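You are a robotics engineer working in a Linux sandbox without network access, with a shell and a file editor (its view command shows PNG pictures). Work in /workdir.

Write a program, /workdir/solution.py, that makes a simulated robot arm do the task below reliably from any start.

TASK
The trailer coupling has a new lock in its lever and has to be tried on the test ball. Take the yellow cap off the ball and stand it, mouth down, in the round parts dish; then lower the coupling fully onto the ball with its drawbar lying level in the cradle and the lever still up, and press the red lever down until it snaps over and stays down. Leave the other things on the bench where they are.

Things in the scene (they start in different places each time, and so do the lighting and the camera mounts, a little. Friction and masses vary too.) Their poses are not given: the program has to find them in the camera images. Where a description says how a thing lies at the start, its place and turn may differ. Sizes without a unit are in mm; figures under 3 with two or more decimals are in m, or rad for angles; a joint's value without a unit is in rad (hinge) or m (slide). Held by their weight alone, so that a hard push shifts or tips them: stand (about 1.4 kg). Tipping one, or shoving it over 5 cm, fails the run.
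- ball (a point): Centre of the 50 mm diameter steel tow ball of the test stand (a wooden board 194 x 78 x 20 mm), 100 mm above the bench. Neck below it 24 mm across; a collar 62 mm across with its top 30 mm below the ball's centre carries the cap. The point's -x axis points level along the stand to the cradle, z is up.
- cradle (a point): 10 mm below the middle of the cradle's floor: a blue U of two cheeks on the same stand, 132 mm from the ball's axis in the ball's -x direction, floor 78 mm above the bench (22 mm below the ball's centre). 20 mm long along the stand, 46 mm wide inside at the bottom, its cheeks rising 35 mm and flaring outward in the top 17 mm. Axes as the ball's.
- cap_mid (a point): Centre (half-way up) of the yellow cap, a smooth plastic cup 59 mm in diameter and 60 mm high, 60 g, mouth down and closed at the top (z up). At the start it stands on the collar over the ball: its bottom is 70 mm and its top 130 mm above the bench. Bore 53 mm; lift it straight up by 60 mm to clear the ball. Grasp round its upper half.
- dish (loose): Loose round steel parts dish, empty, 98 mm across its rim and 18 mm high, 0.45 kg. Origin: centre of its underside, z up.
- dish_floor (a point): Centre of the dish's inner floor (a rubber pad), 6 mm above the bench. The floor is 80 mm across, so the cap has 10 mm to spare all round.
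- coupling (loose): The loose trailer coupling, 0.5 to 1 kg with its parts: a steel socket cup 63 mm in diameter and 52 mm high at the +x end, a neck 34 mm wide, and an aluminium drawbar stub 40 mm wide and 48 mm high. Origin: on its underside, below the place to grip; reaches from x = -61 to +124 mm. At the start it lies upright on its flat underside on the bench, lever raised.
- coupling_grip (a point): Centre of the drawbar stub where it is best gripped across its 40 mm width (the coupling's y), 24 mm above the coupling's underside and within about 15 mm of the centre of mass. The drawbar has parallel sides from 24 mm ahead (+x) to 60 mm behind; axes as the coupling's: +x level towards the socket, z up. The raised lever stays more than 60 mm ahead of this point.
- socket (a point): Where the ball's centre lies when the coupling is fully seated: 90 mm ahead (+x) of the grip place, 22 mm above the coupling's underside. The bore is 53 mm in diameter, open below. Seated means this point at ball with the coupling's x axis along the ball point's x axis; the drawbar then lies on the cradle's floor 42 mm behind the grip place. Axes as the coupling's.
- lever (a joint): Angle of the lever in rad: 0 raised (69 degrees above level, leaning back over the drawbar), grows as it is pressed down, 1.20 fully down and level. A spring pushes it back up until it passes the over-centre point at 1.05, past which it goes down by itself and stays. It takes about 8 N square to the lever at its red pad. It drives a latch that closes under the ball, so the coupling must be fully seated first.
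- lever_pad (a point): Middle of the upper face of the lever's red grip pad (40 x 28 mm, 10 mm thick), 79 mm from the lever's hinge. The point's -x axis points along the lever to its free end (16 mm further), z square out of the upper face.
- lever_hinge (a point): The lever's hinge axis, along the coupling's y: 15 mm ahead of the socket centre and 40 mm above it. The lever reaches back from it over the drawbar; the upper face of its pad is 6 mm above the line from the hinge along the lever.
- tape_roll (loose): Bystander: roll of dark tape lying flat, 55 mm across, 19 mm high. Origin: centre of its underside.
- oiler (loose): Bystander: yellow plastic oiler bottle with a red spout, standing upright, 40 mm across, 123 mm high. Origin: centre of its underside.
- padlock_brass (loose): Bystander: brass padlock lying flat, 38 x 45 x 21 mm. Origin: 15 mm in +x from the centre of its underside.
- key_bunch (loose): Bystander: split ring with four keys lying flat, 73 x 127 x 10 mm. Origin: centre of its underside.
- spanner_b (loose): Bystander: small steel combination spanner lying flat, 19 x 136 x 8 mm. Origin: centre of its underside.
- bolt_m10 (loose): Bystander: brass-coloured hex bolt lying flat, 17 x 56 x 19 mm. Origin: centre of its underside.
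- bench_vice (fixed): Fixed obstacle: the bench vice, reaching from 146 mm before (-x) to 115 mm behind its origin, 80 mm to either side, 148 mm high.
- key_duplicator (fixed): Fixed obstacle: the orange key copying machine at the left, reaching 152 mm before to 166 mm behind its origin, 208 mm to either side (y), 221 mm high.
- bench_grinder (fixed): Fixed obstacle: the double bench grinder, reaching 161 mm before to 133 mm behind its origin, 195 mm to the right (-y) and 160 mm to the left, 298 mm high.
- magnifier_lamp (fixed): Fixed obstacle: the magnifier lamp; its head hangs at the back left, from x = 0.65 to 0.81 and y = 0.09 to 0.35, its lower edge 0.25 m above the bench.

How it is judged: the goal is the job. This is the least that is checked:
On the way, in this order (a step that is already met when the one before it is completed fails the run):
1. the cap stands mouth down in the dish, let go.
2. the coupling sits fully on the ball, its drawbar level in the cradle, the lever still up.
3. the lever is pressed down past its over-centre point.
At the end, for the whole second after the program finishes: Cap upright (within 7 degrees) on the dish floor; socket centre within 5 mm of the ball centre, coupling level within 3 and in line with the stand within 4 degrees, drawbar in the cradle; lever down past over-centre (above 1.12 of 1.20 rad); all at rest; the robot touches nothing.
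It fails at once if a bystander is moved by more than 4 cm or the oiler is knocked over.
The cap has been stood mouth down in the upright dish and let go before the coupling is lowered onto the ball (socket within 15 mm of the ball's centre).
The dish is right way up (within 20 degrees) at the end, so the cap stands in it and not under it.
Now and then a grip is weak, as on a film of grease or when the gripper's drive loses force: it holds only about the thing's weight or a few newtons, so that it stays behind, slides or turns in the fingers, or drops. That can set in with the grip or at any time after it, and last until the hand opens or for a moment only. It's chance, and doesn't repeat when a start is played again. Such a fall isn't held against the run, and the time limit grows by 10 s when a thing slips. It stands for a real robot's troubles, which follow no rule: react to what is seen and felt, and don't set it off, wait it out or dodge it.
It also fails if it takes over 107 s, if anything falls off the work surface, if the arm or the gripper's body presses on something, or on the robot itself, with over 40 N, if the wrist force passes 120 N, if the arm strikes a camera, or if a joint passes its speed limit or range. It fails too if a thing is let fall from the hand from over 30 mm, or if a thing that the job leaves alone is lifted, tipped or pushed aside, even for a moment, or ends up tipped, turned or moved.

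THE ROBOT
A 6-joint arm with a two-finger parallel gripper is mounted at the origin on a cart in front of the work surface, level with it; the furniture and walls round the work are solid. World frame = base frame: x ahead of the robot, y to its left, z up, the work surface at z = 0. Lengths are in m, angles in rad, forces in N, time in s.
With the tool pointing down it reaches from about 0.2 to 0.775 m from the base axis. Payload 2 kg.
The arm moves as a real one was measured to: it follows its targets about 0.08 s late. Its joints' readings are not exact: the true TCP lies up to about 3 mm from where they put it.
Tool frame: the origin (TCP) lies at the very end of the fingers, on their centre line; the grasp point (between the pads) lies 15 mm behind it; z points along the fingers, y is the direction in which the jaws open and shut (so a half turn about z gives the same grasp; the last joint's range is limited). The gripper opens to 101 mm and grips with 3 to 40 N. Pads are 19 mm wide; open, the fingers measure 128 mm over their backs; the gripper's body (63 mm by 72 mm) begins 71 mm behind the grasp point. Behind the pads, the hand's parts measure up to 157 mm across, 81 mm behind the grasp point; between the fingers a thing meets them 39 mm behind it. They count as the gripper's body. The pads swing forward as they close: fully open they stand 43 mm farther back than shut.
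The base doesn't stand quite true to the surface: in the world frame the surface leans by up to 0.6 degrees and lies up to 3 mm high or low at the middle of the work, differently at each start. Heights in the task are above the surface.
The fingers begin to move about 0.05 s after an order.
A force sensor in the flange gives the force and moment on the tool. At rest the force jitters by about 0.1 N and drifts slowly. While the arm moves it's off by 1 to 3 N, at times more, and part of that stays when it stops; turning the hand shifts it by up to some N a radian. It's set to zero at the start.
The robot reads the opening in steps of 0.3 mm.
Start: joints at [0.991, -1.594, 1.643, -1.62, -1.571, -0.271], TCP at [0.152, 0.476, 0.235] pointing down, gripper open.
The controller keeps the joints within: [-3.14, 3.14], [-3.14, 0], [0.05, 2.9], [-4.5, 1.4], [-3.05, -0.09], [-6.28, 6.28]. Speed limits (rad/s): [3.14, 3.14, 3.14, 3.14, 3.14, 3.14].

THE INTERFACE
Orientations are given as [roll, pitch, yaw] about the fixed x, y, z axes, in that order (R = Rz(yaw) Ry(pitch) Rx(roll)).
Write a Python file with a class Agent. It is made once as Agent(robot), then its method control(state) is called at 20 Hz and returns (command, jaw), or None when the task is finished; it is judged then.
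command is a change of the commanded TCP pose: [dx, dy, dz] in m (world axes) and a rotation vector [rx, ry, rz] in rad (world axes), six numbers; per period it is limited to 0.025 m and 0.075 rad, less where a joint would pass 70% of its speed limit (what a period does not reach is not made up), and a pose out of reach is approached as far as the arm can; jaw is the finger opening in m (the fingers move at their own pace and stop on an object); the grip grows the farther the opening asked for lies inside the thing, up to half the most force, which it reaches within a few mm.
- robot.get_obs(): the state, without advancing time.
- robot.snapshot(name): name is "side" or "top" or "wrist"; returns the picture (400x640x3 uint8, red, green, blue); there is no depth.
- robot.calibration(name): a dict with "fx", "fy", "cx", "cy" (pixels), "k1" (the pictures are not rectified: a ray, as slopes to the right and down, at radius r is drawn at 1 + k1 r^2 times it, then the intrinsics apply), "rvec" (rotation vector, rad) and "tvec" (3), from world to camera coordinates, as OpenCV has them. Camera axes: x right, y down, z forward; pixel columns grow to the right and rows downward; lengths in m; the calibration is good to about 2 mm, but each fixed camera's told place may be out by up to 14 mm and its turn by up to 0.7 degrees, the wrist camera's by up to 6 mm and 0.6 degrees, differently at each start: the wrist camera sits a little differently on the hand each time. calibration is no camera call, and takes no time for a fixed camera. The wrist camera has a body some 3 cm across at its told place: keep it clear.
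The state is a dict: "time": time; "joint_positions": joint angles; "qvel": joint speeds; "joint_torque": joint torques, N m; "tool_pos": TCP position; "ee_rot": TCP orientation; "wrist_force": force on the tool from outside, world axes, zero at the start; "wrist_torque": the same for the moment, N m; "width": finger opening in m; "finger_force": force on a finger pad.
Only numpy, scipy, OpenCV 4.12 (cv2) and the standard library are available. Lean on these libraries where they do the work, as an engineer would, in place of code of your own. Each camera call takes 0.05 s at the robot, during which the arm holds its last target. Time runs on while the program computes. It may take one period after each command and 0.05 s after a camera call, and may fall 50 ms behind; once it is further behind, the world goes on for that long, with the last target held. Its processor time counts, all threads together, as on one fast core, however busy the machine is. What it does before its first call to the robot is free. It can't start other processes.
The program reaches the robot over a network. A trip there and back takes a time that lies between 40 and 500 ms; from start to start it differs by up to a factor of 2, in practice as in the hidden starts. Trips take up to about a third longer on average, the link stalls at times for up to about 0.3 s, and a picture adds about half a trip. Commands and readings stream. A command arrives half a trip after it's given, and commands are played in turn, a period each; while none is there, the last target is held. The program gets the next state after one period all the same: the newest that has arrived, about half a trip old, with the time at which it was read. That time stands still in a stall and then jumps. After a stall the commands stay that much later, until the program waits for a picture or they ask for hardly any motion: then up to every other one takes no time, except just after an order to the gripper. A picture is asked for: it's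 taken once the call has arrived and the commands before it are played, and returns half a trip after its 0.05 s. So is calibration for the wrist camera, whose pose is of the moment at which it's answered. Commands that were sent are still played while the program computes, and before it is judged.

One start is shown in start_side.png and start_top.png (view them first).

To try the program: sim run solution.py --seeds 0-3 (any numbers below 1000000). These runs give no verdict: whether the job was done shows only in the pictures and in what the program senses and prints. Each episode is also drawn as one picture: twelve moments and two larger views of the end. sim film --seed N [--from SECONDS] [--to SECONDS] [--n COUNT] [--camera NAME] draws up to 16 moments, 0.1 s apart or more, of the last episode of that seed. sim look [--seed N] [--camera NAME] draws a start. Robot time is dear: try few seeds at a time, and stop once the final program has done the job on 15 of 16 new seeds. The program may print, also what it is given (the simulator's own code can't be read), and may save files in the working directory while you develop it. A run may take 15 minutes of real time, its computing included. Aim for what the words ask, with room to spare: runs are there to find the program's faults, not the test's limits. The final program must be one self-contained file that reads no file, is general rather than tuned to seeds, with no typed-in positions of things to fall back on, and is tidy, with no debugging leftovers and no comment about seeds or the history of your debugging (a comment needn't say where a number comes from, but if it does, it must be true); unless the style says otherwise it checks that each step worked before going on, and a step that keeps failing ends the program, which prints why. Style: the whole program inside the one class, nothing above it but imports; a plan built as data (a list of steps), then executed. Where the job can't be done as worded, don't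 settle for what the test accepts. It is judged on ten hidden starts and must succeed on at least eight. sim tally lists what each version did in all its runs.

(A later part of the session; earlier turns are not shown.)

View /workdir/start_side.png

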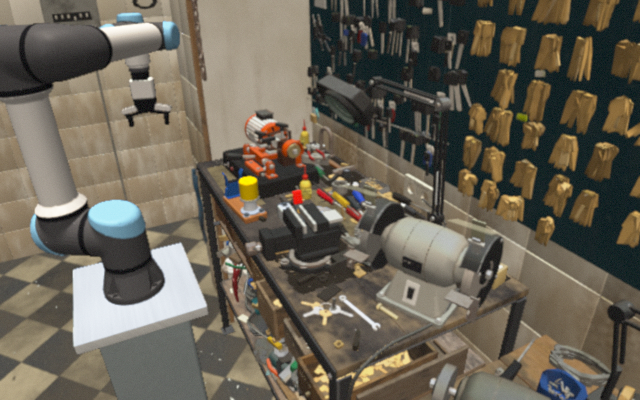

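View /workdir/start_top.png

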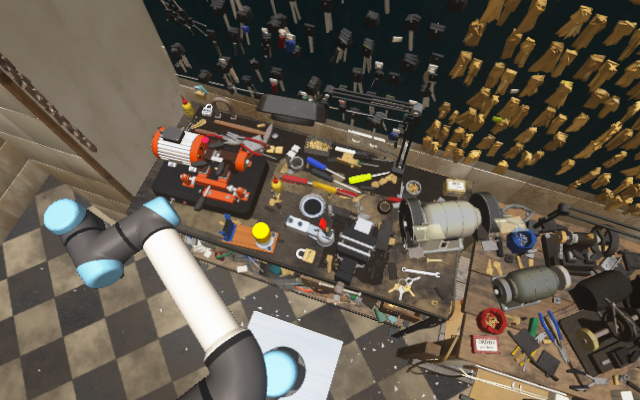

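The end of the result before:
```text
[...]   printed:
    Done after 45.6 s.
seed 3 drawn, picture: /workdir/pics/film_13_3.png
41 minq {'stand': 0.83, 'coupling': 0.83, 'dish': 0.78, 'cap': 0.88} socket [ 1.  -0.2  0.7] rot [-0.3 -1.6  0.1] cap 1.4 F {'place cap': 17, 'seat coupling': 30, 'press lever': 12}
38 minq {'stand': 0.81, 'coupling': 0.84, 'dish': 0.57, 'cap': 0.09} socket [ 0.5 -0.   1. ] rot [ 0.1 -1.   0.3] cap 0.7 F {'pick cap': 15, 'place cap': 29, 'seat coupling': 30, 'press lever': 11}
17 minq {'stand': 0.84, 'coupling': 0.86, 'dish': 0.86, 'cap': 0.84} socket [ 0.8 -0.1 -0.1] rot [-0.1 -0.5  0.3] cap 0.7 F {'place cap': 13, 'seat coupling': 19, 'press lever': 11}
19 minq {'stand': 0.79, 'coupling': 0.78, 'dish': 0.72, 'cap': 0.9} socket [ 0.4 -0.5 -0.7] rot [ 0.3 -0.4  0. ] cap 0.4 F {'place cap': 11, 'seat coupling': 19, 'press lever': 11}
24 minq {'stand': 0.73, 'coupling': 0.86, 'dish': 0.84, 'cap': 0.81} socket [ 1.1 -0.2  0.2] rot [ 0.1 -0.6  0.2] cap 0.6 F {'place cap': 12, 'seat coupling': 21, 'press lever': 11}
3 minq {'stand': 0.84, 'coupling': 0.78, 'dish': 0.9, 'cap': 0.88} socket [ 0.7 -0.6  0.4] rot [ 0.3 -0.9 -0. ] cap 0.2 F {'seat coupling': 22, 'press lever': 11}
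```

```bash
cd /workdir; python3 -c "
import pickle;print('\n'.join(pickle.load(open('data/r38.pk','rb'))['ev']))" | sed -n 12,90p; python3 dev/tr.py 38 12 27 5; python3 dev/tr.py 38 42.5 48 3; python3 dev/vw.py 38 5 20
```

View /workdir/m.png

```text
8.3   mount [-1.9, -2.7, 2.4, 0.2, 0.2, -0.3]
8.3 == find cap
11.4   fit cap 0.9 [482.5, 36.7, 69.1, 0.1, -0.0, -89.2] d [-0.6, 0.1, -0.2, 0.0, -0.0, 1.5]
11.4 == pick cap
15.5   fit cap 0.9 [482.6, 36.3, 168.9, 0.0, -0.2, -89.2] d [0.4, 0.3, 1.3, -0.0, -0.1, 0.0]
15.5 == place cap
16.9   fit cap 0.94 [600.0, 6.2, 169.0, -0.0, -0.3, -89.2] d [0.5, 0.3, 1.1, -0.0, -0.3, 0.0]
18.8   fit cap 0.62 [600.1, 6.0, 30.5, -0.0, 0.6, -89.2] d [0.6, 0.5, 0.0, 0.0, 0.6, 0.0]
18.8   fit cap 0.57 [600.1, 6.1, 30.4, 0.0, 0.6, -89.2] d [-0.0, -0.0, -0.0, 0.0, 0.0, -0.0]
18.8   fit cap 0.61 [600.1, 6.4, 31.0, 0.1, 1.7, -89.3] d [7.4, 0.4, 1.3, -0.0, -9.7, -0.0]
18.8   fit cap 0.54 [600.1, 6.2, 30.9, 0.1, 0.7, -89.3] d [0.3, 0.0, -0.1, 0.0, -1.0, 0.0]
18.8   fit cap 0.58 [600.0, 6.1, 30.9, -0.1, 0.1, -89.2] d [-6.6, 0.5, 1.1, 0.0, 11.6, 0.0]
18.8   fit cap 0.57 [600.0, 6.1, 30.6, -0.1, 0.6, -89.2] d [-0.0, 0.0, -0.3, 0.0, 0.5, 0.0]
18.8   fit cap 0.48 [600.0, 8.1, 30.1, 0.3, 14.8, -89.2] d [13.0, 0.2, 1.9, -0.0, -8.1, -0.0]
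18.8   fit cap 0.51 [600.2, 6.6, 30.7, 0.2, 6.0, -89.2] d [1.3, 0.1, 1.0, -0.0, -8.8, 0.0]
18.8   fit cap 0.26 [598.8, -7.8, 26.3, -0.3, -20.8, -89.1] d [-2.5, -0.8, -6.5, 0.0, 2.1, 0.0]
18.8   fit cap 0.29 [598.3, -12.6, 17.5, -0.3, -25.1, -89.1] d [1.4, -0.4, -9.9, 0.0, -4.2, 0.0]
18.8   fit cap 0.57 [600.2, 5.7, 29.8, -0.0, 0.4, -89.2] d [0.9, 0.6, 11.4, -0.0, 0.4, 0.0]
18.8   fit cap 0.59 [600.0, 6.1, 30.4, -0.0, 0.7, -89.2] d [-0.4, -0.2, 0.6, 0.0, 0.3, -0.0]
18.8   fit cap 0.58 [600.1, 6.3, 30.3, 0.1, 2.1, -89.2] d [5.2, 0.4, 12.5, -0.0, -9.4, 0.0]
18.8   fit cap 0.57 [600.1, 6.1, 30.4, 0.1, 0.5, -89.2] d [0.3, -0.0, 0.1, -0.0, -1.6, 0.0]
18.8   fit cap 0.56 [600.0, 5.9, 30.2, -0.1, -0.3, -89.2] d [-4.1, 0.5, 12.1, 0.0, 11.2, 0.0]
18.8   fit cap 0.57 [600.1, 6.1, 30.5, -0.1, 0.8, -89.2] d [-0.2, 0.1, 0.4, 0.0, 1.1, 0.0]
18.8   fit cap 0.11 [599.7, 12.7, 17.9, 0.3, 22.6, -89.2] d [8.8, 0.0, 0.0, -0.0, -0.3, 0.0]
18.8   fit cap 0.38 [600.0, 7.1, 25.2, 0.3, 14.0, -89.2] d [2.4, 0.2, 8.9, -0.0, -8.6, -0.0]
18.8   fit cap 0.09 [599.1, -13.1, 12.5, -0.3, -25.0, -89.1] d [1.7, -0.5, -10.3, 0.0, -2.0, 0.0]
18.8   fit cap 0.24 [599.3, -13.9, 9.2, -0.3, -24.2, -89.1] d [-0.6, 0.2, -3.3, -0.0, 0.8, 0.0]
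18.8 !! FAIL the cap has slipped in the fingers
22.6 == find cap
23.8   fit cap 0.75 [600.5, 6.3, 5.4, 0.0, 0.0, -91.7] d [0.4, 0.8, -0.1, 0.0, 0.0, -2.5]
23.8 == pick cap
29.0   fit cap 0.89 [600.5, 6.1, 170.0, -0.0, 0.3, -91.7] d [0.2, 0.3, 2.5, 0.0, 0.3, -0.0]
29.0 == place cap
29.8   fit cap 0.94 [600.0, 6.5, 170.4, -0.0, 0.4, -91.7] d [0.2, 0.3, 2.5, 0.0, 0.4, -0.0]
31.5   fit cap 0.54 [600.0, 6.4, 32.2, -0.0, 1.0, -91.7] d [0.3, 0.4, 1.8, -0.0, 1.0, -0.0]
31.5   fit cap 0.55 [600.0, 6.4, 32.1, -0.0, 1.1, -91.7] d [0.0, 0.0, -0.1, -0.0, 0.0, 0.0]
31.5   fit cap 0.59 [600.0, 6.6, 32.0, -0.4, 2.8, -91.7] d [7.0, 0.6, 2.3, -0.0, -8.6, -0.0]
31.5   fit cap 0.6 [599.9, 6.3, 31.7, -0.4, 1.6, -91.7] d [0.3, -0.0, -0.3, -0.0, -1.3, -0.0]
31.5   fit cap 0.55 [600.1, 5.8, 31.3, 0.4, -0.6, -91.7] d [-6.2, 0.4, 1.4, 0.0, 10.9, -0.0]
31.5   fit cap 0.58 [600.0, 6.4, 32.4, 0.4, 0.5, -91.7] d [-0.6, -0.2, 1.1, -0.0, 1.1, -0.0]
31.5   fit cap 0.48 [599.7, 7.7, 30.5, -0.7, 10.1, -91.7] d [13.1, 0.5, 2.5, -0.0, -12.8, -0.0]
31.5   fit cap 0.63 [599.9, 6.5, 31.6, -0.7, 2.9, -91.6] d [1.0, 0.2, 1.3, -0.0, -7.2, -0.0]
31.5   fit cap 0.22 [598.8, -6.4, 29.2, 0.7, -20.9, -91.8] d [-2.6, -0.9, -3.3, 0.0, 2.0, 0.0]
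31.5   fit cap 0.25 [598.3, -7.2, 28.5, 0.7, -22.2, -91.9] d [0.5, -0.5, -1.0, 0.0, -1.3, -0.0]
31.5   fit cap 0.59 [600.2, 5.8, 30.5, -0.0, 1.0, -91.7] d [0.9, 0.6, 12.1, -0.0, 1.0, -0.0]
31.5   fit cap 0.58 [600.1, 6.2, 31.8, -0.0, 1.0, -91.7] d [-0.4, -0.2, 1.2, -0.0, 0.0, -0.0]
31.5   fit cap 0.24 [599.8, 6.7, 18.8, -0.4, 1.2, -91.7] d [7.1, 0.4, 1.1, -0.0, -10.3, -0.0]
31.5   fit cap 0.65 [600.3, 5.8, 30.5, -0.4, 1.8, -91.7] d [0.7, 0.4, 11.7, -0.0, 0.6, -0.0]
31.5   fit cap 0.57 [601.1, 3.8, 26.8, 0.3, -1.2, -91.7] d [-2.8, 1.4, 8.3, 0.0, 10.3, -0.0]
31.5   fit cap 0.62 [601.5, 3.3, 25.3, 0.4, 0.1, -91.7] d [0.4, 0.4, -1.5, 0.0, 1.3, -0.0]
31.5   fit cap 0.11 [599.9, 12.4, 17.9, -0.7, 20.8, -91.8] d [9.1, 0.5, 0.2, -0.0, -2.1, 0.0]
31.5   fit cap 0.51 [600.2, 6.9, 29.1, -0.7, 10.9, -91.7] d [1.2, 0.3, 12.4, -0.0, -9.9, -0.0]
31.5   fit cap 0.3 [599.9, -13.5, -4.0, 0.7, -24.2, -91.9] d [-4.3, 0.2, -25.6, -0.0, -1.3, -0.0]
31.5   fit cap 0.32 [600.1, -14.3, -6.6, 0.7, -24.3, -91.9] d [-0.3, 0.2, -2.7, -0.0, -0.1, -0.0]
36.0 == check cap
37.1   fit cap 0.75 [600.2, 6.6, 5.4, 0.0, -0.0, -89.7] d [0.1, 0.5, -0.1, 0.0, -0.0, 2.0]
37.1   fit dish 0.57 [599.7, 7.1, -0.6, -0.0, 0.0, 6.8] d [0.1, 0.5, -0.1, 0.0, 0.0, 3.9]
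37.1 == find coupling
39.0   fit coupling 0.84 [386.3, 255.1, -3.2, 0.2, -0.2, -90.2] d [0.1, 0.2, 0.1, 0.1, 0.0, 0.0]
39.0 == find stand
40.4   fit stand 0.88 [483.0, 35.8, -1.4, -0.0, -0.3, -88.2] d [-0.4, -0.1, -0.1, -0.0, -0.1, -0.0]
40.4 == pick coupling
45.0   fit coupling 0.92 [385.8, 256.5, 8.7, -0.0, 4.5, -90.2] d [-1.6, 0.2, -2.5, -0.1, 4.8, -0.0]
45.0 !! FAIL the coupling has slipped in the fingers
47.8 == find coupling
48.9   fit coupling 0.88 [386.3, 255.0, -3.1, 0.2, -0.3, -90.2] d [0.1, 0.2, 0.2, 0.1, -0.0, 0.1]
48.9 == find stand
50.3   fit stand 0.89 [483.0, 35.8, -1.4, -0.0, -0.4, -88.2] d [0.0, -0.0, -0.0, -0.0, -0.1, -0.0]
50.3 == pick coupling
55.1   fit coupling 0.94 [385.7, 253.1, 11.1, -0.0, -1.5, -90.3] d [1.7, 0.2, -0.2, -0.1, -1.2, -0.1]
55.1 == seat coupling
57.6   fit coupling 0.9 [479.9, 124.3, 136.1, -0.2, -1.9, -88.2] d [2.0, 0.2, -0.3, -0.1, -1.5, -0.1]
62.0   fit coupling 0.92 [480.6, 124.6, 76.0, -0.0, -1.6, -88.1] d [1.8, 0.2, -0.2, -0.1, -1.2, -0.0]
63.0 == check seat
64.0   fit coupling 0.91 [480.3, 125.9, 76.6, 0.3, -1.0, -88.2] d [0.4, 0.2, 0.6, 0.3, -0.6, -0.0]
64.0   fit stand 0.96 [483.2, 35.6, -1.5, -0.0, -0.4, -88.4] d [0.2, 0.2, -0.1, -0.0, -0.0, -0.2]
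64.0 == press lever
70.3 == check lever
71.2   fit coupling 0.91 [480.3, 125.2, 75.1, 0.1, -1.4, -88.2] d [0.6, -0.1, -1.5, -0.2, -0.5, 0.0]
12.04 pick cap [482.9  36.6 194.7] tz 114.7 F [ 0.2 -0.0  1.2] M [-1.9 -2.5  3.1] w 75.0/75 ff 0.0
12.29 pick cap [482.7  36.6 133.2] tz 91.4 F [ 0.4  1.2 -0.5] M [-1.6 -1.3  2.8] w 75.0/75 ff 0.0
12.54 pick cap [482.1  36.7  92.6] tz 91.4 F [ 0.7 -0.5 -1.0] M [-2.8 -0.3  1.0] w 75.0/75 ff 0.0
12.78 pick cap [482.5  36.7  91.4] tz 85.4 F [ 0.8 -0.0  0.1] M [-1.5 -1.4  2.8] w 75.0/75 ff 0.0
13.05 pick cap [482.6  36.7  88.1] tz 79.4 F [ 0.7 -0.1  0.3] M [-0.6 -1.3  2.2] w 75.0/75 ff 0.0
13.28 pick cap [482.4  36.7  79.7] tz 79.4 F [ 0.6 -0.4  0.3] M [-4.9 -1.8  2.5] w 75.0/75 ff 0.0
13.54 pick cap [482.5  36.7  79.4] tz 79.4 F [ 0.3 -0.1  0.8] M [-3.4 -1.3  2.0] w 75.0/45 ff 0.0
13.79 pick cap [482.6  36.7  79.5] tz 79.4 F [-2.4  1.0 15.2] M [20.2 95.2  2.4] w 58.5/45 ff 15.8
14.04 pick cap [482.8  36.6  79.8] tz 86.8 F [-0.3  0.2  5.6] M [ 3.3 15.7  3.6] w 58.2/45 ff 19.6
14.29 pick cap [482.3  36.7  81.8] tz 124.3 F [ 0.8 -0.3 -1.3] M [-1.7 -2.0  1.6] w 58.2/45 ff 21.4
14.54 pick cap [482.5  36.7 110.8] tz 165.4 F [ 0.4 -0.2 -1.6] M [ 1.1 -3.7  1.6] w 58.2/45 ff 21.4
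14.79 pick cap [482.6  36.6 153.3] tz 178.3 F [ 0.8  1.0 -0.2] M [ 0.9 -0.6  3.9] w 58.2/45 ff 21.4
15.05 pick cap [482.7  36.6 177.7] tz 178.3 F [ 0.5  0.2 -0.7] M [ 4.7 -1.8  2.5] w 58.2/45 ff 21.4
15.65 place ca [482.5  36.7 178.3] tz 178.4 F [ 0.7  0.4 -1.1] M [ 3.5 -2.7  3.0] w 58.2/45 ff 21.4
15.90 place ca [484.0  36.3 178.3] tz 178.6 F [-1.7  0.6 -1.0] M [ 8.6 24.4 -0.0] w 58.2/45 ff 21.4
16.14 place ca [531.3  24.3 178.9] tz 178.7 F [ 0.3 -0.3  0.4] M [-0.7  5.2 -0.5] w 58.2/45 ff 21.4
16.40 place ca [594.1   8.0 178.4] tz 178.7 F [ 1.9 -0.6 -0.3] M [ -7.5 -31.2  -0.6] w 58.2/45 ff 21.4
16.99 place ca [599.9   6.6 178.6] tz 175.0 F [ 0.6  0.3 -0.1] M [ 0.1 -1.4  1.5] w 58.2/45 ff 21.4
17.05 place ca [599.9   6.6 178.6] tz 137.5 F [ 0.4  0.3 -0.2] M [-1.2 -1.4  1.3] w 58.2/45 ff 21.4
17.49 place ca [600.0   6.6 176.7] tz 82.3 F [0.2 0.4 0.8] M [-2.4  0.4  1.3] w 58.2/45 ff 21.4
17.74 place ca [600.1   6.6 145.7] tz 44.9 F [ 0.2  0.4 -0.2] M [ 0.3 -1.1  1.7] w 58.2/45 ff 21.4
18.00 place ca [600.0   6.6  89.5] tz 41.2 F [-0.0 -0.9 -1.2] M [-1.8  0.6  2.0] w 58.2/45 ff 21.4
18.24 place ca [599.7   6.7  48.9] tz 41.2 F [ 0.7 -0.5 -0.4] M [-3.3 -2.0 -0.2] w 58.2/45 ff 21.4
18.49 place ca [599.8   6.6  41.0] tz 41.2 F [ 0.2 -0.4 -0.4] M [-2.2 -1.9  1.3] w 58.2/45 ff 21.4
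19.57 place ca [599.9   6.6  41.1] tz 35.0 F [ 0.3 -0.2 -0.3] M [-1.1  0.8  1.0] w 58.2/45 ff 21.4
19.80 place ca [599.9   6.6  36.8] tz 28.8 F [ 0.8 -0.8 -0.1] M [-5.3 -1.0  3.2] w 58.2/45 ff 21.4
20.07 place ca [599.9   6.6  30.2] tz 22.6 F [-0.2 -0.3 -0.3] M [-2.2  0.4  0.9] w 58.2/45 ff 21.4
20.32 place ca [599.9   6.6  24.1] tz 16.4 F [ 0.3 -0.1 -0.1] M [-4.4 -1.1  2.9] w 58.2/45 ff 21.4
20.57 place ca [599.9   6.6  18.2] tz 15.2 F [ 0.5  0.3 -0.3] M [-3.5 -2.5  2.8] w 58.2/45 ff 21.4
20.81 place ca [601.0   6.4  17.1] tz 15.2 F [-6.2  1.1 25.7] M [ 35.3 215.1   0.2] w 58.2/45 ff 23.1
21.07 place ca [601.0   6.4  17.1] tz 15.2 F [-6.1  1.2 25.7] M [ 35.9 212.5   0.5] w 58.2/45 ff 23.1
21.32 place ca [601.0   6.4  17.1] tz 15.2 F [-6.3  1.1 25.7] M [ 36.7 212.4   0.1] w 58.2/74 ff 23.1
21.57 place ca [599.9   6.6  15.2] tz 22.8 F [ 0.3 -0.1  0.4] M [-4.1 -1.6  2.1] w 74.1/74 ff 0.0
21.82 place ca [599.7   6.7  16.5] tz 95.6 F [ 0.5  0.1 -1.6] M [-0.2 -0.8  2.0] w 74.1/74 ff 0.0
22.06 place ca [599.7   6.7  65.3] tz 185.7 F [ 0.3 -0.0 -1.3] M [-1.0 -1.8  2.3] w 74.1/74 ff 0.0
22.32 place ca [600.4   6.5 161.7] tz 217.0 F [-0.8  0.1 -0.8] M [ 1.7 -4.2 -0.8] w 74.1/74 ff 0.0
22.57 place ca [600.3   6.6 214.4] tz 245.0 F [0.7 0.1 0.3] M [ 1.9 -0.7  1.7] w 74.1/74 ff 0.0
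22.82 find cap [600.1   6.6 240.6] tz 224.3 F [0.5 0.9 1.0] M [-0.8 -0.6  0.4] w 74.1/101 ff 0.0
23.07 find cap [578.2  13.5 231.7] tz 215.0 F [ 0.5 -0.9 -0.9] M [-3.4 -4.9  1.5] w 95.4/101 ff 0.0
23.32 find cap [550.2  22.7 215.3] tz 215.0 F [0.4 0.3 0.2] M [0.2 5.1 2.2] w 100.8/101 ff 0.0
23.93 pick cap [550.0  22.7 215.0] tz 215.0 F [ 0.2 -0.4 -0.1] M [-4.0 -4.0  2.3] w 100.8/75 ff 0.0
24.17 pick cap [555.9  20.8 215.2] tz 215.0 F [-1.0  0.1 -0.0] M [ 4.7 20.4  0.3] w 89.2/75 ff 0.0
24.42 pick cap [594.6   8.2 214.9] tz 190.0 F [ 1.0 -0.2 -0.5] M [ -2.4 -17.8  -1.8] w 75.0/75 ff 0.0
24.68 pick cap [600.8   6.3 202.0] tz 128.4 F [ 0.4 -0.1  0.8] M [-4.3  0.5  2.3] w 75.0/75 ff 0.0
24.91 pick cap [600.8   6.3 153.3] tz 63.0 F [ 0.4 -0.4  0.8] M [-2.3  0.7  0.6] w 75.0/75 ff 0.0
25.16 pick cap [600.6   6.3  85.3] tz 28.8 F [0.2 0.0 1.1] M [-3.5 -1.9  1.7] w 75.0/75 ff 0.0
25.43 pick cap [600.2   6.4  34.7] tz 27.7 F [ 0.3  0.5 -0.4] M [-0.3  0.7  0.4] w 75.0/75 ff 0.0
25.68 pick cap [600.4   6.3  27.7] tz 25.7 F [0.1 0.0 0.2] M [-2.2 -0.7 -1.0] w 75.0/75 ff 0.0
25.93 pick cap [600.5   6.3  27.5] tz 15.7 F [ 0.5 -0.2  1.0] M [-1.3  0.2  0.5] w 75.0/75 ff 0.0
26.18 pick cap [600.5   6.3  19.1] tz 15.7 F [ 0.2 -0.0 -0.1] M [-4.1 -1.5  1.8] w 75.0/75 ff 0.0
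26.43 pick cap [600.5   6.3  15.7] tz 15.7 F [ 0.6 -0.0  0.6] M [-3.5 -1.5  2.3] w 75.0/45 ff 0.0
26.68 pick cap [600.5   6.3  15.7] tz 15.7 F [ 0.5 -0.2  0.2] M [-3.6 -3.2  1.7] w 71.0/45 ff 0.0
26.93 pick cap [600.7   6.3  16.1] tz 16.3 F [-0.4  0.0  4.3] M [ 3.3 13.1 -0.8] w 58.2/45 ff 20.3
42.52 pick cou [386.0 255.1  21.0] tz 14.8 F [ 0.2 -0.9 -0.5] M [-2.6 -1.5  1.4] w 55.9/56 ff 0.0
42.67 pick cou [386.1 255.1  14.8] tz 14.8 F [0.3 0.1 0.4] M [-1.7  1.2  0.6] w 55.9/56 ff 0.0
42.83 pick cou [386.3 255.1  14.8] tz 10.8 F [ 0.6 -0.1  0.3] M [ 0.4 -0.5  2.0] w 55.9/56 ff 0.0
42.96 pick cou [386.3 255.1  14.8] tz 4.8 F [0.5 0.0 0.2] M [ 0.1 -1.8  2.4] w 55.9/56 ff 0.0
43.11 pick cou [386.4 255.2  12.1] tz 2.8 F [ 0.5 -0.4  0.4] M [-2.1 -0.3  2.2] w 55.9/56 ff 0.0
43.27 pick cou [386.3 255.1   5.8] tz 2.8 F [ 0.0 -0.3  0.9] M [-2.3  0.0  0.3] w 55.9/56 ff 0.0
43.42 pick cou [386.2 255.1   2.8] tz 2.8 F [-0.0  0.1  0.4] M [-1.6 -0.0  0.9] w 55.9/56 ff 0.0
43.57 pick cou [386.3 255.1   2.8] tz 2.8 F [-0.1 -0.1  0.2] M [-1.4  0.0  0.6] w 55.9/26 ff 0.0
43.72 pick cou [386.3 255.1   2.8] tz 2.8 F [-0.0 -0.2  0.3] M [-2.6 -0.0  1.2] w 55.9/26 ff 0.0
43.87 pick cou [386.4 255.1   2.9] tz 2.8 F [ 0.7 -0.2  1.4] M [  2.1 -41.2  -1.4] w 39.8/26 ff 19.7
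44.02 pick cou [386.5 255.2   2.9] tz 5.0 F [-0.1 -0.0  2.2] M [ -7.3 -23.4  -2.7] w 39.8/26 ff 20.2
44.17 pick cou [386.5 255.2   2.9] tz 17.8 F [-0.3 -0.0  2.0] M [ -7.7 -21.1  -0.6] w 39.8/26 ff 20.2
44.32 pick cou [385.7 254.9   4.0] tz 17.8 F [ 0.1 -0.7 -9.6] M [6.6 8.7 1.8] w 39.5/26 ff 20.7
44.46 pick cou [385.9 255.1  15.2] tz 17.8 F [ 0.6  0.3 -5.6] M [ 9.1 -1.5  0.7] w 39.5/26 ff 20.8
44.62 pick cou [385.8 255.0  17.3] tz 17.8 F [ 0.2  0.1 -7.4] M [ 9.7  0.5 -0.9] w 39.5/26 ff 20.8
45.11 pick cou [385.8 255.0  17.3] tz 17.8 F [ 0.1 -0.4 -6.2] M [-7.7  1.0 -0.1] w 39.5/26 ff 20.9
45.27 pick cou [385.8 255.0  17.3] tz 15.3 F [ 0.2 -0.5 -6.4] M [-8.6  3.0 -0.9] w 39.5/26 ff 20.9
45.42 pick cou [385.8 255.0  17.3] tz 11.6 F [ 0.2 -0.5 -6.0] M [-8.4  2.8 -2.0] w 39.5/26 ff 20.9
45.56 pick cou [385.9 255.0  15.5] tz 7.9 F [-0.2  0.6 -5.5] M [ 0.0 -2.3  1.9] w 39.5/26 ff 20.9
45.71 pick cou [385.8 255.0  11.8] tz 4.2 F [ 0.3 -0.0 -5.4] M [ 0.7 -1.2  1.4] w 39.5/26 ff 20.9
45.86 pick cou [385.8 255.0   8.1] tz 1.8 F [ 0.3 -0.0 -5.5] M [-0.8 -3.7  0.6] w 39.5/26 ff 20.9
46.01 pick cou [386.5 255.3   5.2] tz 1.8 F [-3.2 -0.5  9.5] M [-11.5  89.4  -3.7] w 39.8/26 ff 22.5
46.14 pick cou [386.5 255.3   2.4] tz 1.8 F [-2.6 -0.2  9.2] M [-1.3 67.4 -1.5] w 39.8/26 ff 22.5
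46.30 pick cou [386.5 255.3   2.2] tz 1.8 F [-3.2 -0.7  9.2] M [-9.2 85.2 -2.2] w 39.8/56 ff 22.5
46.46 pick cou [386.5 255.3   2.2] tz 1.8 F [-3.0 -0.2  9.0] M [-7.6 85.5 -3.1] w 39.8/56 ff 22.5
46.59 pick cou [386.3 255.1   1.8] tz 3.4 F [ 0.5 -0.7  0.6] M [-2.8 -0.4  1.9] w 54.8/56 ff 0.0
46.74 pick cou [386.3 255.1   1.8] tz 26.7 F [ 0.2 -0.2  0.6] M [-3.1 -1.4  3.3] w 55.7/56 ff 0.0
46.90 pick cou [386.1 255.1   2.4] tz 71.9 F [ 0.8 -0.8 -0.7] M [-1.0 -2.2  2.0] w 55.7/56 ff 0.0
47.06 pick cou [385.9 255.0  19.9] tz 126.9 F [ 0.1  0.9 -1.1] M [ 0.7 -0.1 -0.0] w 55.7/56 ff 0.0
47.21 pick cou [386.2 255.1  60.7] tz 176.9 F [-0.5  1.6 -1.1] M [ 2.4 -0.2 -0.9] w 55.7/56 ff 0.0
47.37 pick cou [386.6 255.3 117.4] tz 208.6 F [ 1.1 -0.8 -1.0] M [ 0.8 -0.1 -1.2] w 55.7/56 ff 0.0
47.51 pick cou [386.7 255.3 166.4] tz 217.0 F [-1.1 -0.4  1.8] M [-0.7 -0.4  0.3] w 55.7/56 ff 0.0
47.66 pick cou [386.7 255.3 202.9] tz 237.5 F [-0.5 -1.2  1.0] M [-1.2 -0.7  0.9] w 55.7/56 ff 0.0
47.82 find cou [386.3 255.2 216.3] tz 243.0 F [ 0.2 -0.2 -1.9] M [ 1.3 -1.2 -0.2] w 55.7/101 ff 0.0
47.96 find cou [386.2 255.1 232.4] tz 222.5 F [ 0.7 -0.2  0.9] M [ 0.6 -1.3  0.9] w 55.7/101 ff 0.0
```

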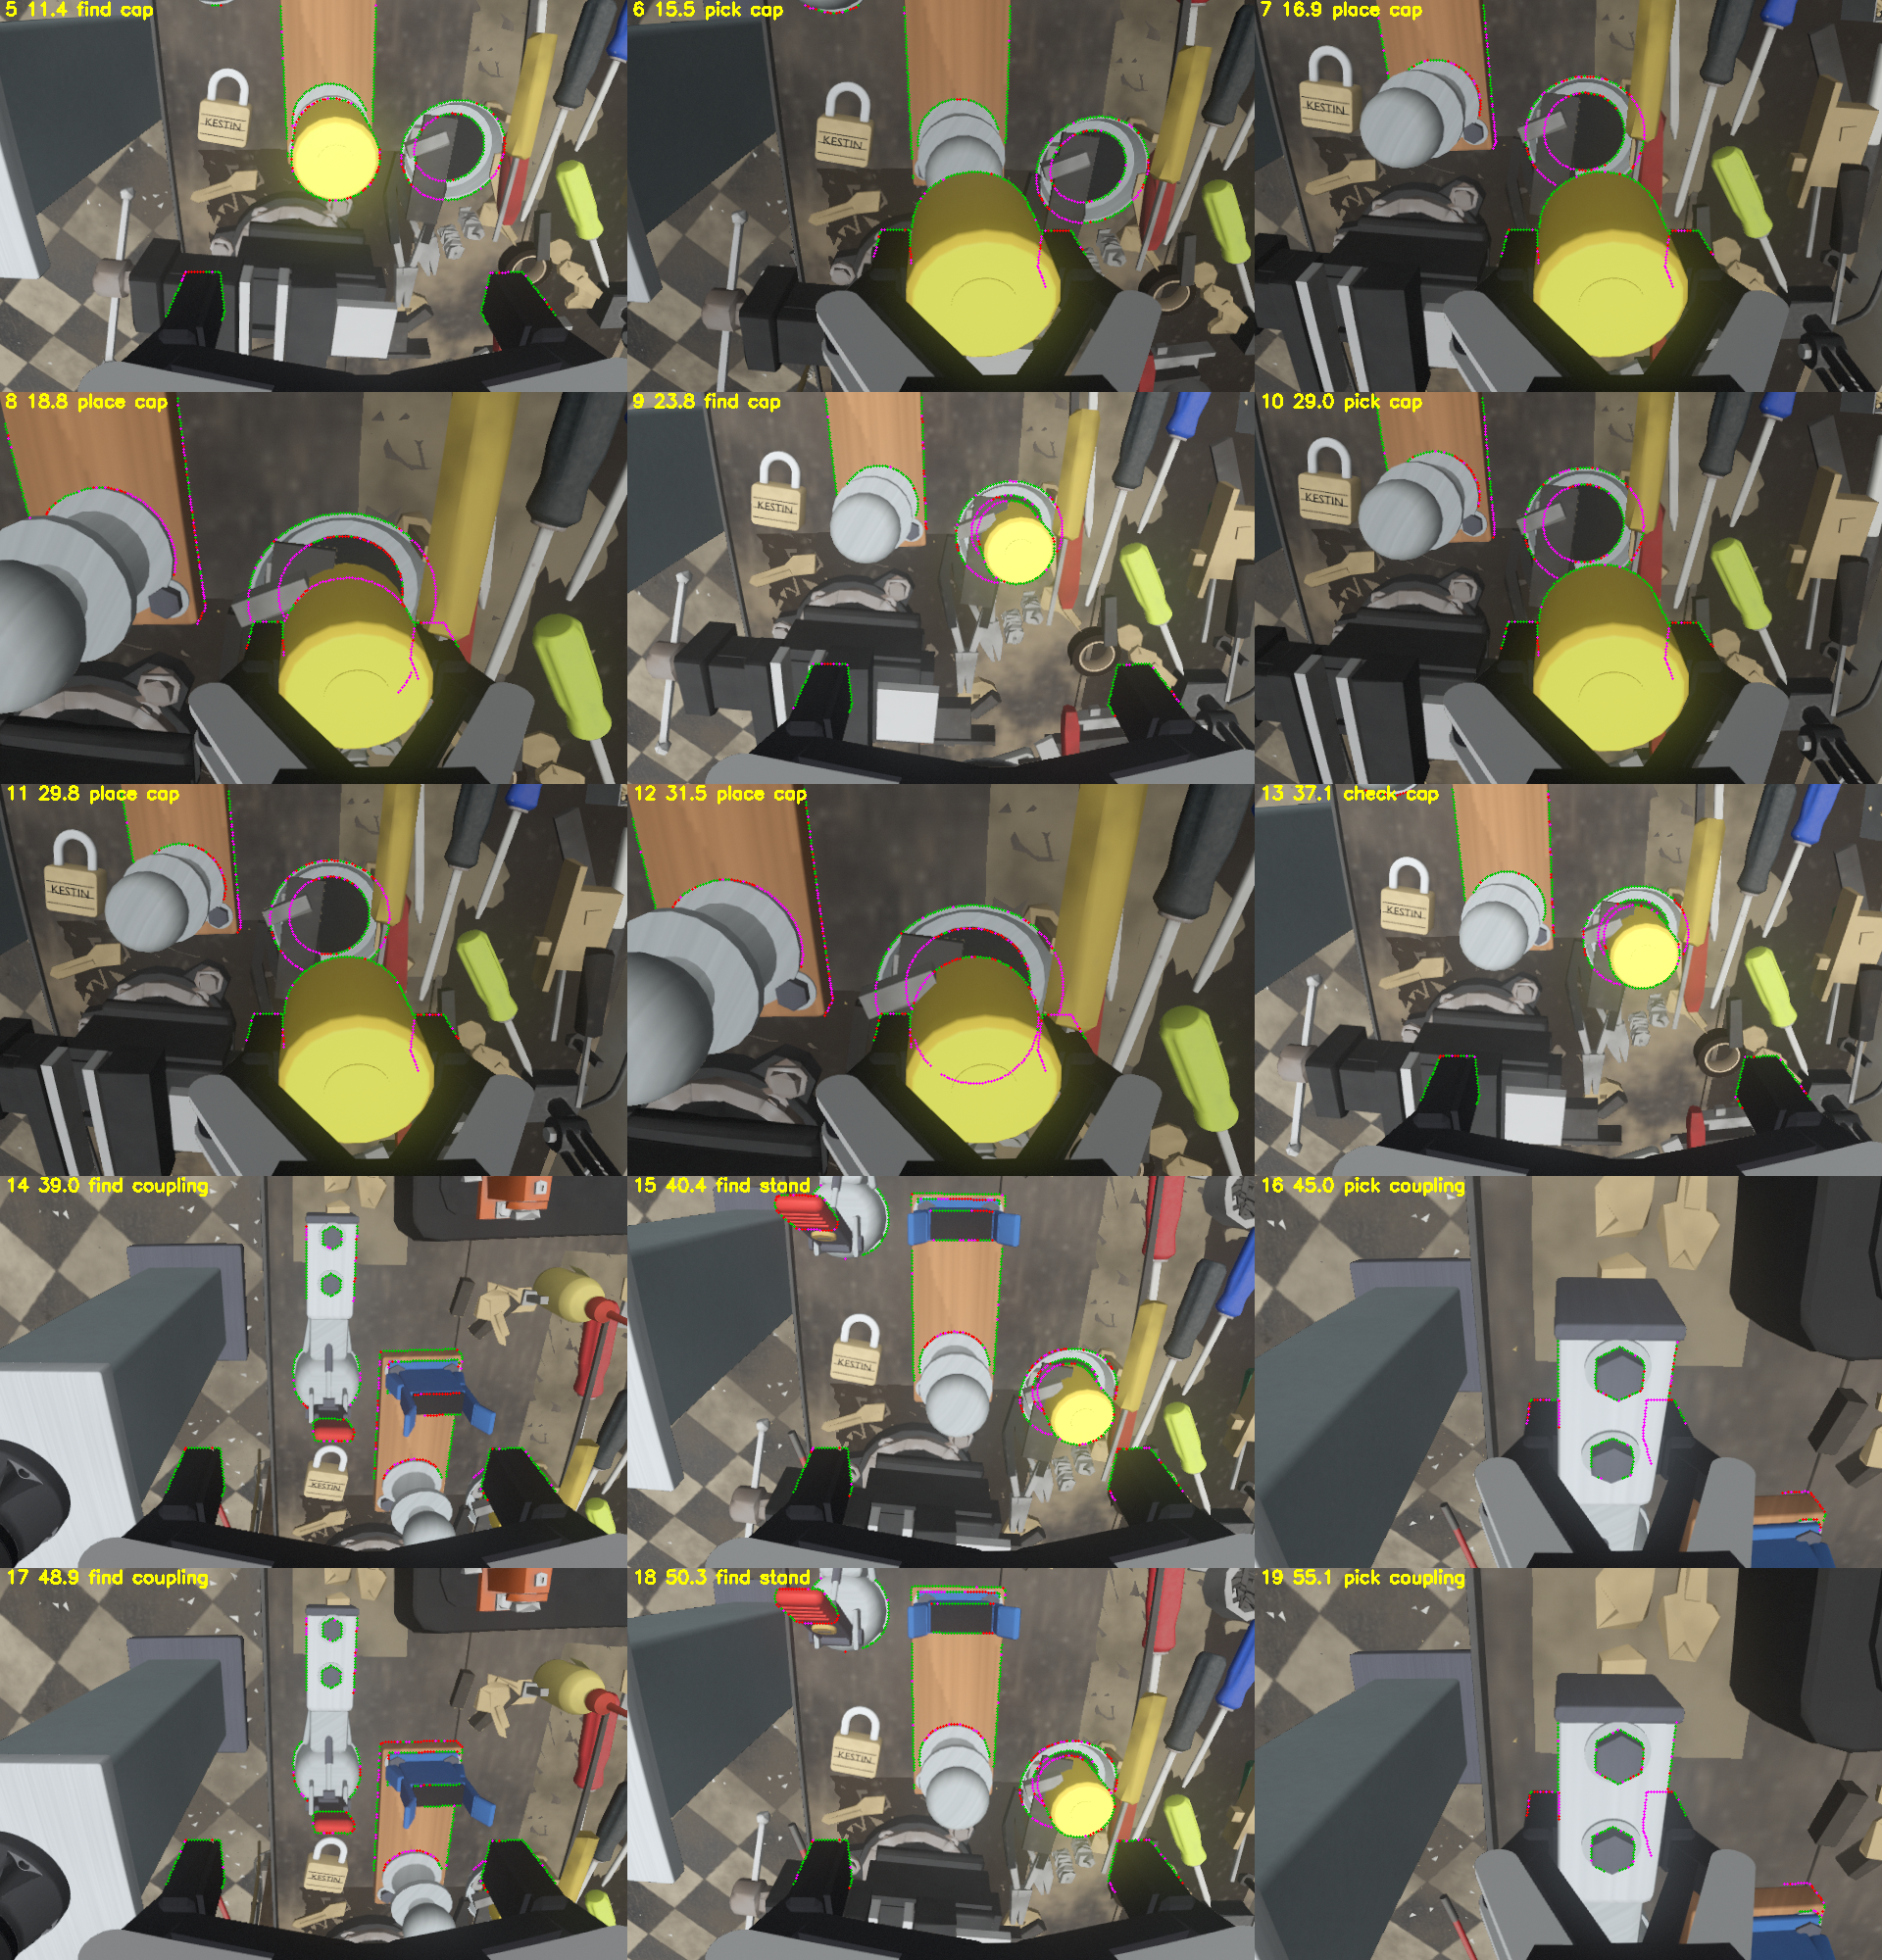

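```bash
cd /workdir; cat > dev/o3.py <<'E'
import sys;sys.path.insert(0,'dev')
from off import *
DS=[pickle.load(open(f'data/r{s}.pk','rb')) for s in (0,1,41,38,17,19,24,3)]
cases=[]
for d in DS:
    a=mk(d);V=d['V'];F=d['F'];a.mount=F[0][3]
    for f in F:
        v=V[f[0][0]]
        if 'coupling' in f[5] and v.step in('find coupling','pick coupling','check seat','check lever'): cases.append((a,v,f))
def ev(p,pr=False):
    x1,x2,zt,rb,rad,hw,zb=p;out=[];qs=[]
    for a,v,f in cases:
        S=a.shapes['coupling']
        S[0]=(a.turned([(rb,zb),(rb,zt)],x1,6),'dark');S[1]=(a.turned([(rb,zb),(rb,zt)],x2,6),'dark');S[4]=(a.box((-60,24),(-hw,hw),(0,48),rad),'metal')
        a.poses=dict(f[1]);a.lever=f[4];q=a.fit([v],f[5])['coupling'];qs.append(q)
        ref=a.seat_pose() if 'check' in v.step else f[1]['coupling'];r=show(np.linalg.inv(ref)@a.poses['coupling']);out.append((v.step,r[[0,2,4]]))
    print(p,round(np.mean(qs),3),*[f"{k[:4]}{k[-2:]} {np.median([r for s,r in out if s==k],0).round(1)}" for k in('find coupling','pick coupling','check seat','check lever')])
    if pr: print(*[r for s,r in out if s=='pick coupling'])
for p in [(-45,-8,55,8.5,4,20,49.5),(-45,-8,55,8.5,5,20,49.5),(-45,-8,55,8.7,4,20,49.5),(-45,-8,55.5,8.5,4,20,49.5),(-45,-8,55.5,8.66,4,20,49.5),(-45,-8,56,8.5,4,20,49.5),(-45.3,-8,55,8.5,4,20,49.5),(-45,-8,55,8.5,3,20,49.5),(-45,-8,55,8.5,4,20,52),(-45,-8,55,8.5,4,19.6,49.5)]: ev(p,1)
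E
OMP_NUM_THREADS=1 python3 dev/o3.py
```

```text
(-45, -8, 55, 8.5, 4, 20, 49.5) 0.887 findng [-0.1  0.1  0. ] pickng [ 1.3 -0.4 -0.8] checat [ 0.2  0.4 -0.4] checer [ 1.  -0.8 -0.7]
[ 0.5 -0.1 -0.3] [ 1.6 -0.4 -1.1] [ 1.7 -0.3 -1.1] [-1.6 -2.5  4.8] [ 1.7 -0.2 -1.2] [ 1.1 -0.3 -0.8] [ 1.2 -0.5 -0.7] [ 1.3 -1.  -0.5] [ 1.5 -0.4 -1.1]
(-45, -8, 55, 8.5, 5, 20, 49.5) 0.9 findng [-0.1  0.1  0. ] pickng [ 0.5 -0.1 -0.3] checat [ 0.2  0.5 -0.4] checer [ 0.8 -0.6 -0.6]
[0.1 0.1 0. ] [ 1.2 -0.1 -0.7] [ 1.1 -0.1 -0.7] [-2.1 -2.3  5.2] [ 0.8  0.3 -0.6] [ 0.2  0.  -0.2] [ 0.5 -0.2 -0.3] [ 0.4 -0.5  0.1] [ 0.8 -0.  -0.6]
(-45, -8, 55, 8.7, 4, 20, 49.5) 0.893 findng [0.  0.1 0. ] pickng [ 2.3 -0.8 -1.4] checat [ 0.2  0.3 -0.5] checer [ 1.1 -1.2 -0.9]
[ 2.1 -0.8 -1.2] [ 3.  -1.  -1.9] [ 2.7 -0.3 -2. ] [-0.7 -3.1  4.4] [ 2.5 -0.6 -1.7] [ 1.8 -0.3 -1.4] [ 1.9 -1.  -1.1] [ 2.3 -1.  -1.3] [ 2.3 -0.5 -1.6]
(-45, -8, 55.5, 8.5, 4, 20, 49.5) 0.896 findng [-0.1  0.2  0. ] pickng [ 1.7 -0.6 -1. ] checat [ 0.2  0.5 -0.4] checer [ 0.9 -0.8 -0.8]
[ 0.9 -0.6 -0.5] [ 2.2 -0.8 -1.4] [ 2.2 -0.4 -1.6] [-1.3 -3.   4.6] [ 1.9 -0.5 -1.3] [ 1.3 -0.4 -1. ] [ 1.4 -0.8 -0.8] [ 1.7 -0.9 -0.9] [ 1.8 -0.5 -1.3]
(-45, -8, 55.5, 8.66, 4, 20, 49.5) 0.897 findng [-0.1  0.1  0. ] pickng [ 2.4 -0.9 -1.6] checat [ 0.2  0.4 -0.4] checer [ 1.1 -1.  -1. ]
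[ 2.  -1.  -1.2] [ 3.1 -1.2 -2. ] [ 2.9 -0.3 -2.2] [-0.5 -3.3  4.2] [ 2.7 -0.9 -1.8] [ 2.  -0.3 -1.6] [ 2.1 -1.1 -1.3] [ 2.5 -0.9 -1.5] [ 2.4 -0.6 -1.8]
(-45, -8, 56, 8.5, 4, 20, 49.5) 0.899 findng [-0.2  0.1  0. ] pickng [ 2.  -0.8 -1.4] checat [ 0.2  0.6 -0.4] checer [ 0.9 -0.7 -0.8]
[ 1.5 -0.8 -1. ] [ 2.5 -1.1 -1.6] [ 2.5 -0.3 -2. ] [-1.  -3.2  4.4] [ 2.2 -0.7 -1.5] [ 1.7 -0.3 -1.4] [ 1.7 -1.  -1.1] [ 2.  -0.8 -1.3] [ 2.1 -0.6 -1.6]
(-45.3, -8, 55, 8.5, 4, 20, 49.5) 0.892 findng [0.  0.1 0. ] pickng [ 0.9 -1.   0.1] checat [ 0.4  0.2 -0.4] checer [ 1.  -1.2 -0.8]
[ 0.2 -0.6  0.4] [ 1.7 -1.2 -0.6] [ 1.3 -1.  -0.4] [-1.7 -3.1  5.3] [ 1.2 -0.8 -0.3] [ 0.6 -0.9  0.1] [ 0.3 -0.9  0.3] [ 0.9 -1.6  0.3] [ 1.2 -1.  -0.4]
(-45, -8, 55, 8.5, 3, 20, 49.5) 0.878 findng [0.  0.1 0. ] pickng [ 2.1 -0.7 -1.5] checat [ 0.2  0.5 -0.4] checer [ 1.  -1.  -0.8]
[ 0.4 -0.  -0.2] [ 3.3 -0.9 -2.3] [ 2.5 -0.6 -1.7] [-1.3 -2.7  4.6] [ 2.5 -0.4 -1.7] [ 2.  -0.7 -1.5] [ 1.5 -0.6 -0.9] [ 2.1 -1.3 -1.1] [ 2.4 -0.7 -1.7]
(-45, -8, 55, 8.5, 4, 20, 52) 0.831 findng [-0.2  0.2  0. ] pickng [ 0.5 -1.1  0.2] checat [ 0.1  0.7 -0.4] checer [ 0.9 -0.7 -0.8]
[ 2.   1.1 -2.5] [ 3.5  1.2 -3.8] [-0.2 -1.9  0.2] [ 0.5 -1.1  1.8] [ 3.2  1.3 -3.6] [-1.2 -1.8  0.8] [ 2.5  0.7 -2.9] [-0.8 -2.3  1. ] [-0.7 -2.1  0.6]
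(-45, -8, 55, 8.5, 4, 19.6, 49.5) 0.918 findng [-0.1  0.2  0. ] pickng [-0.7  0.6  0.5] checat [ 0.   0.8 -0.2] checer [ 0.4  0.3 -0.3]
[-1.3  0.8  0.9] [ 0.1  0.4 -0.1] [-0.1  0.6  0.1] [-3.4 -1.4  5.9] [-0.1  0.7  0. ] [-1.1  0.7  0.7] [-0.8  0.4  0.5] [-0.7  0.3  0.8] [-0.6  0.6  0.3]
```

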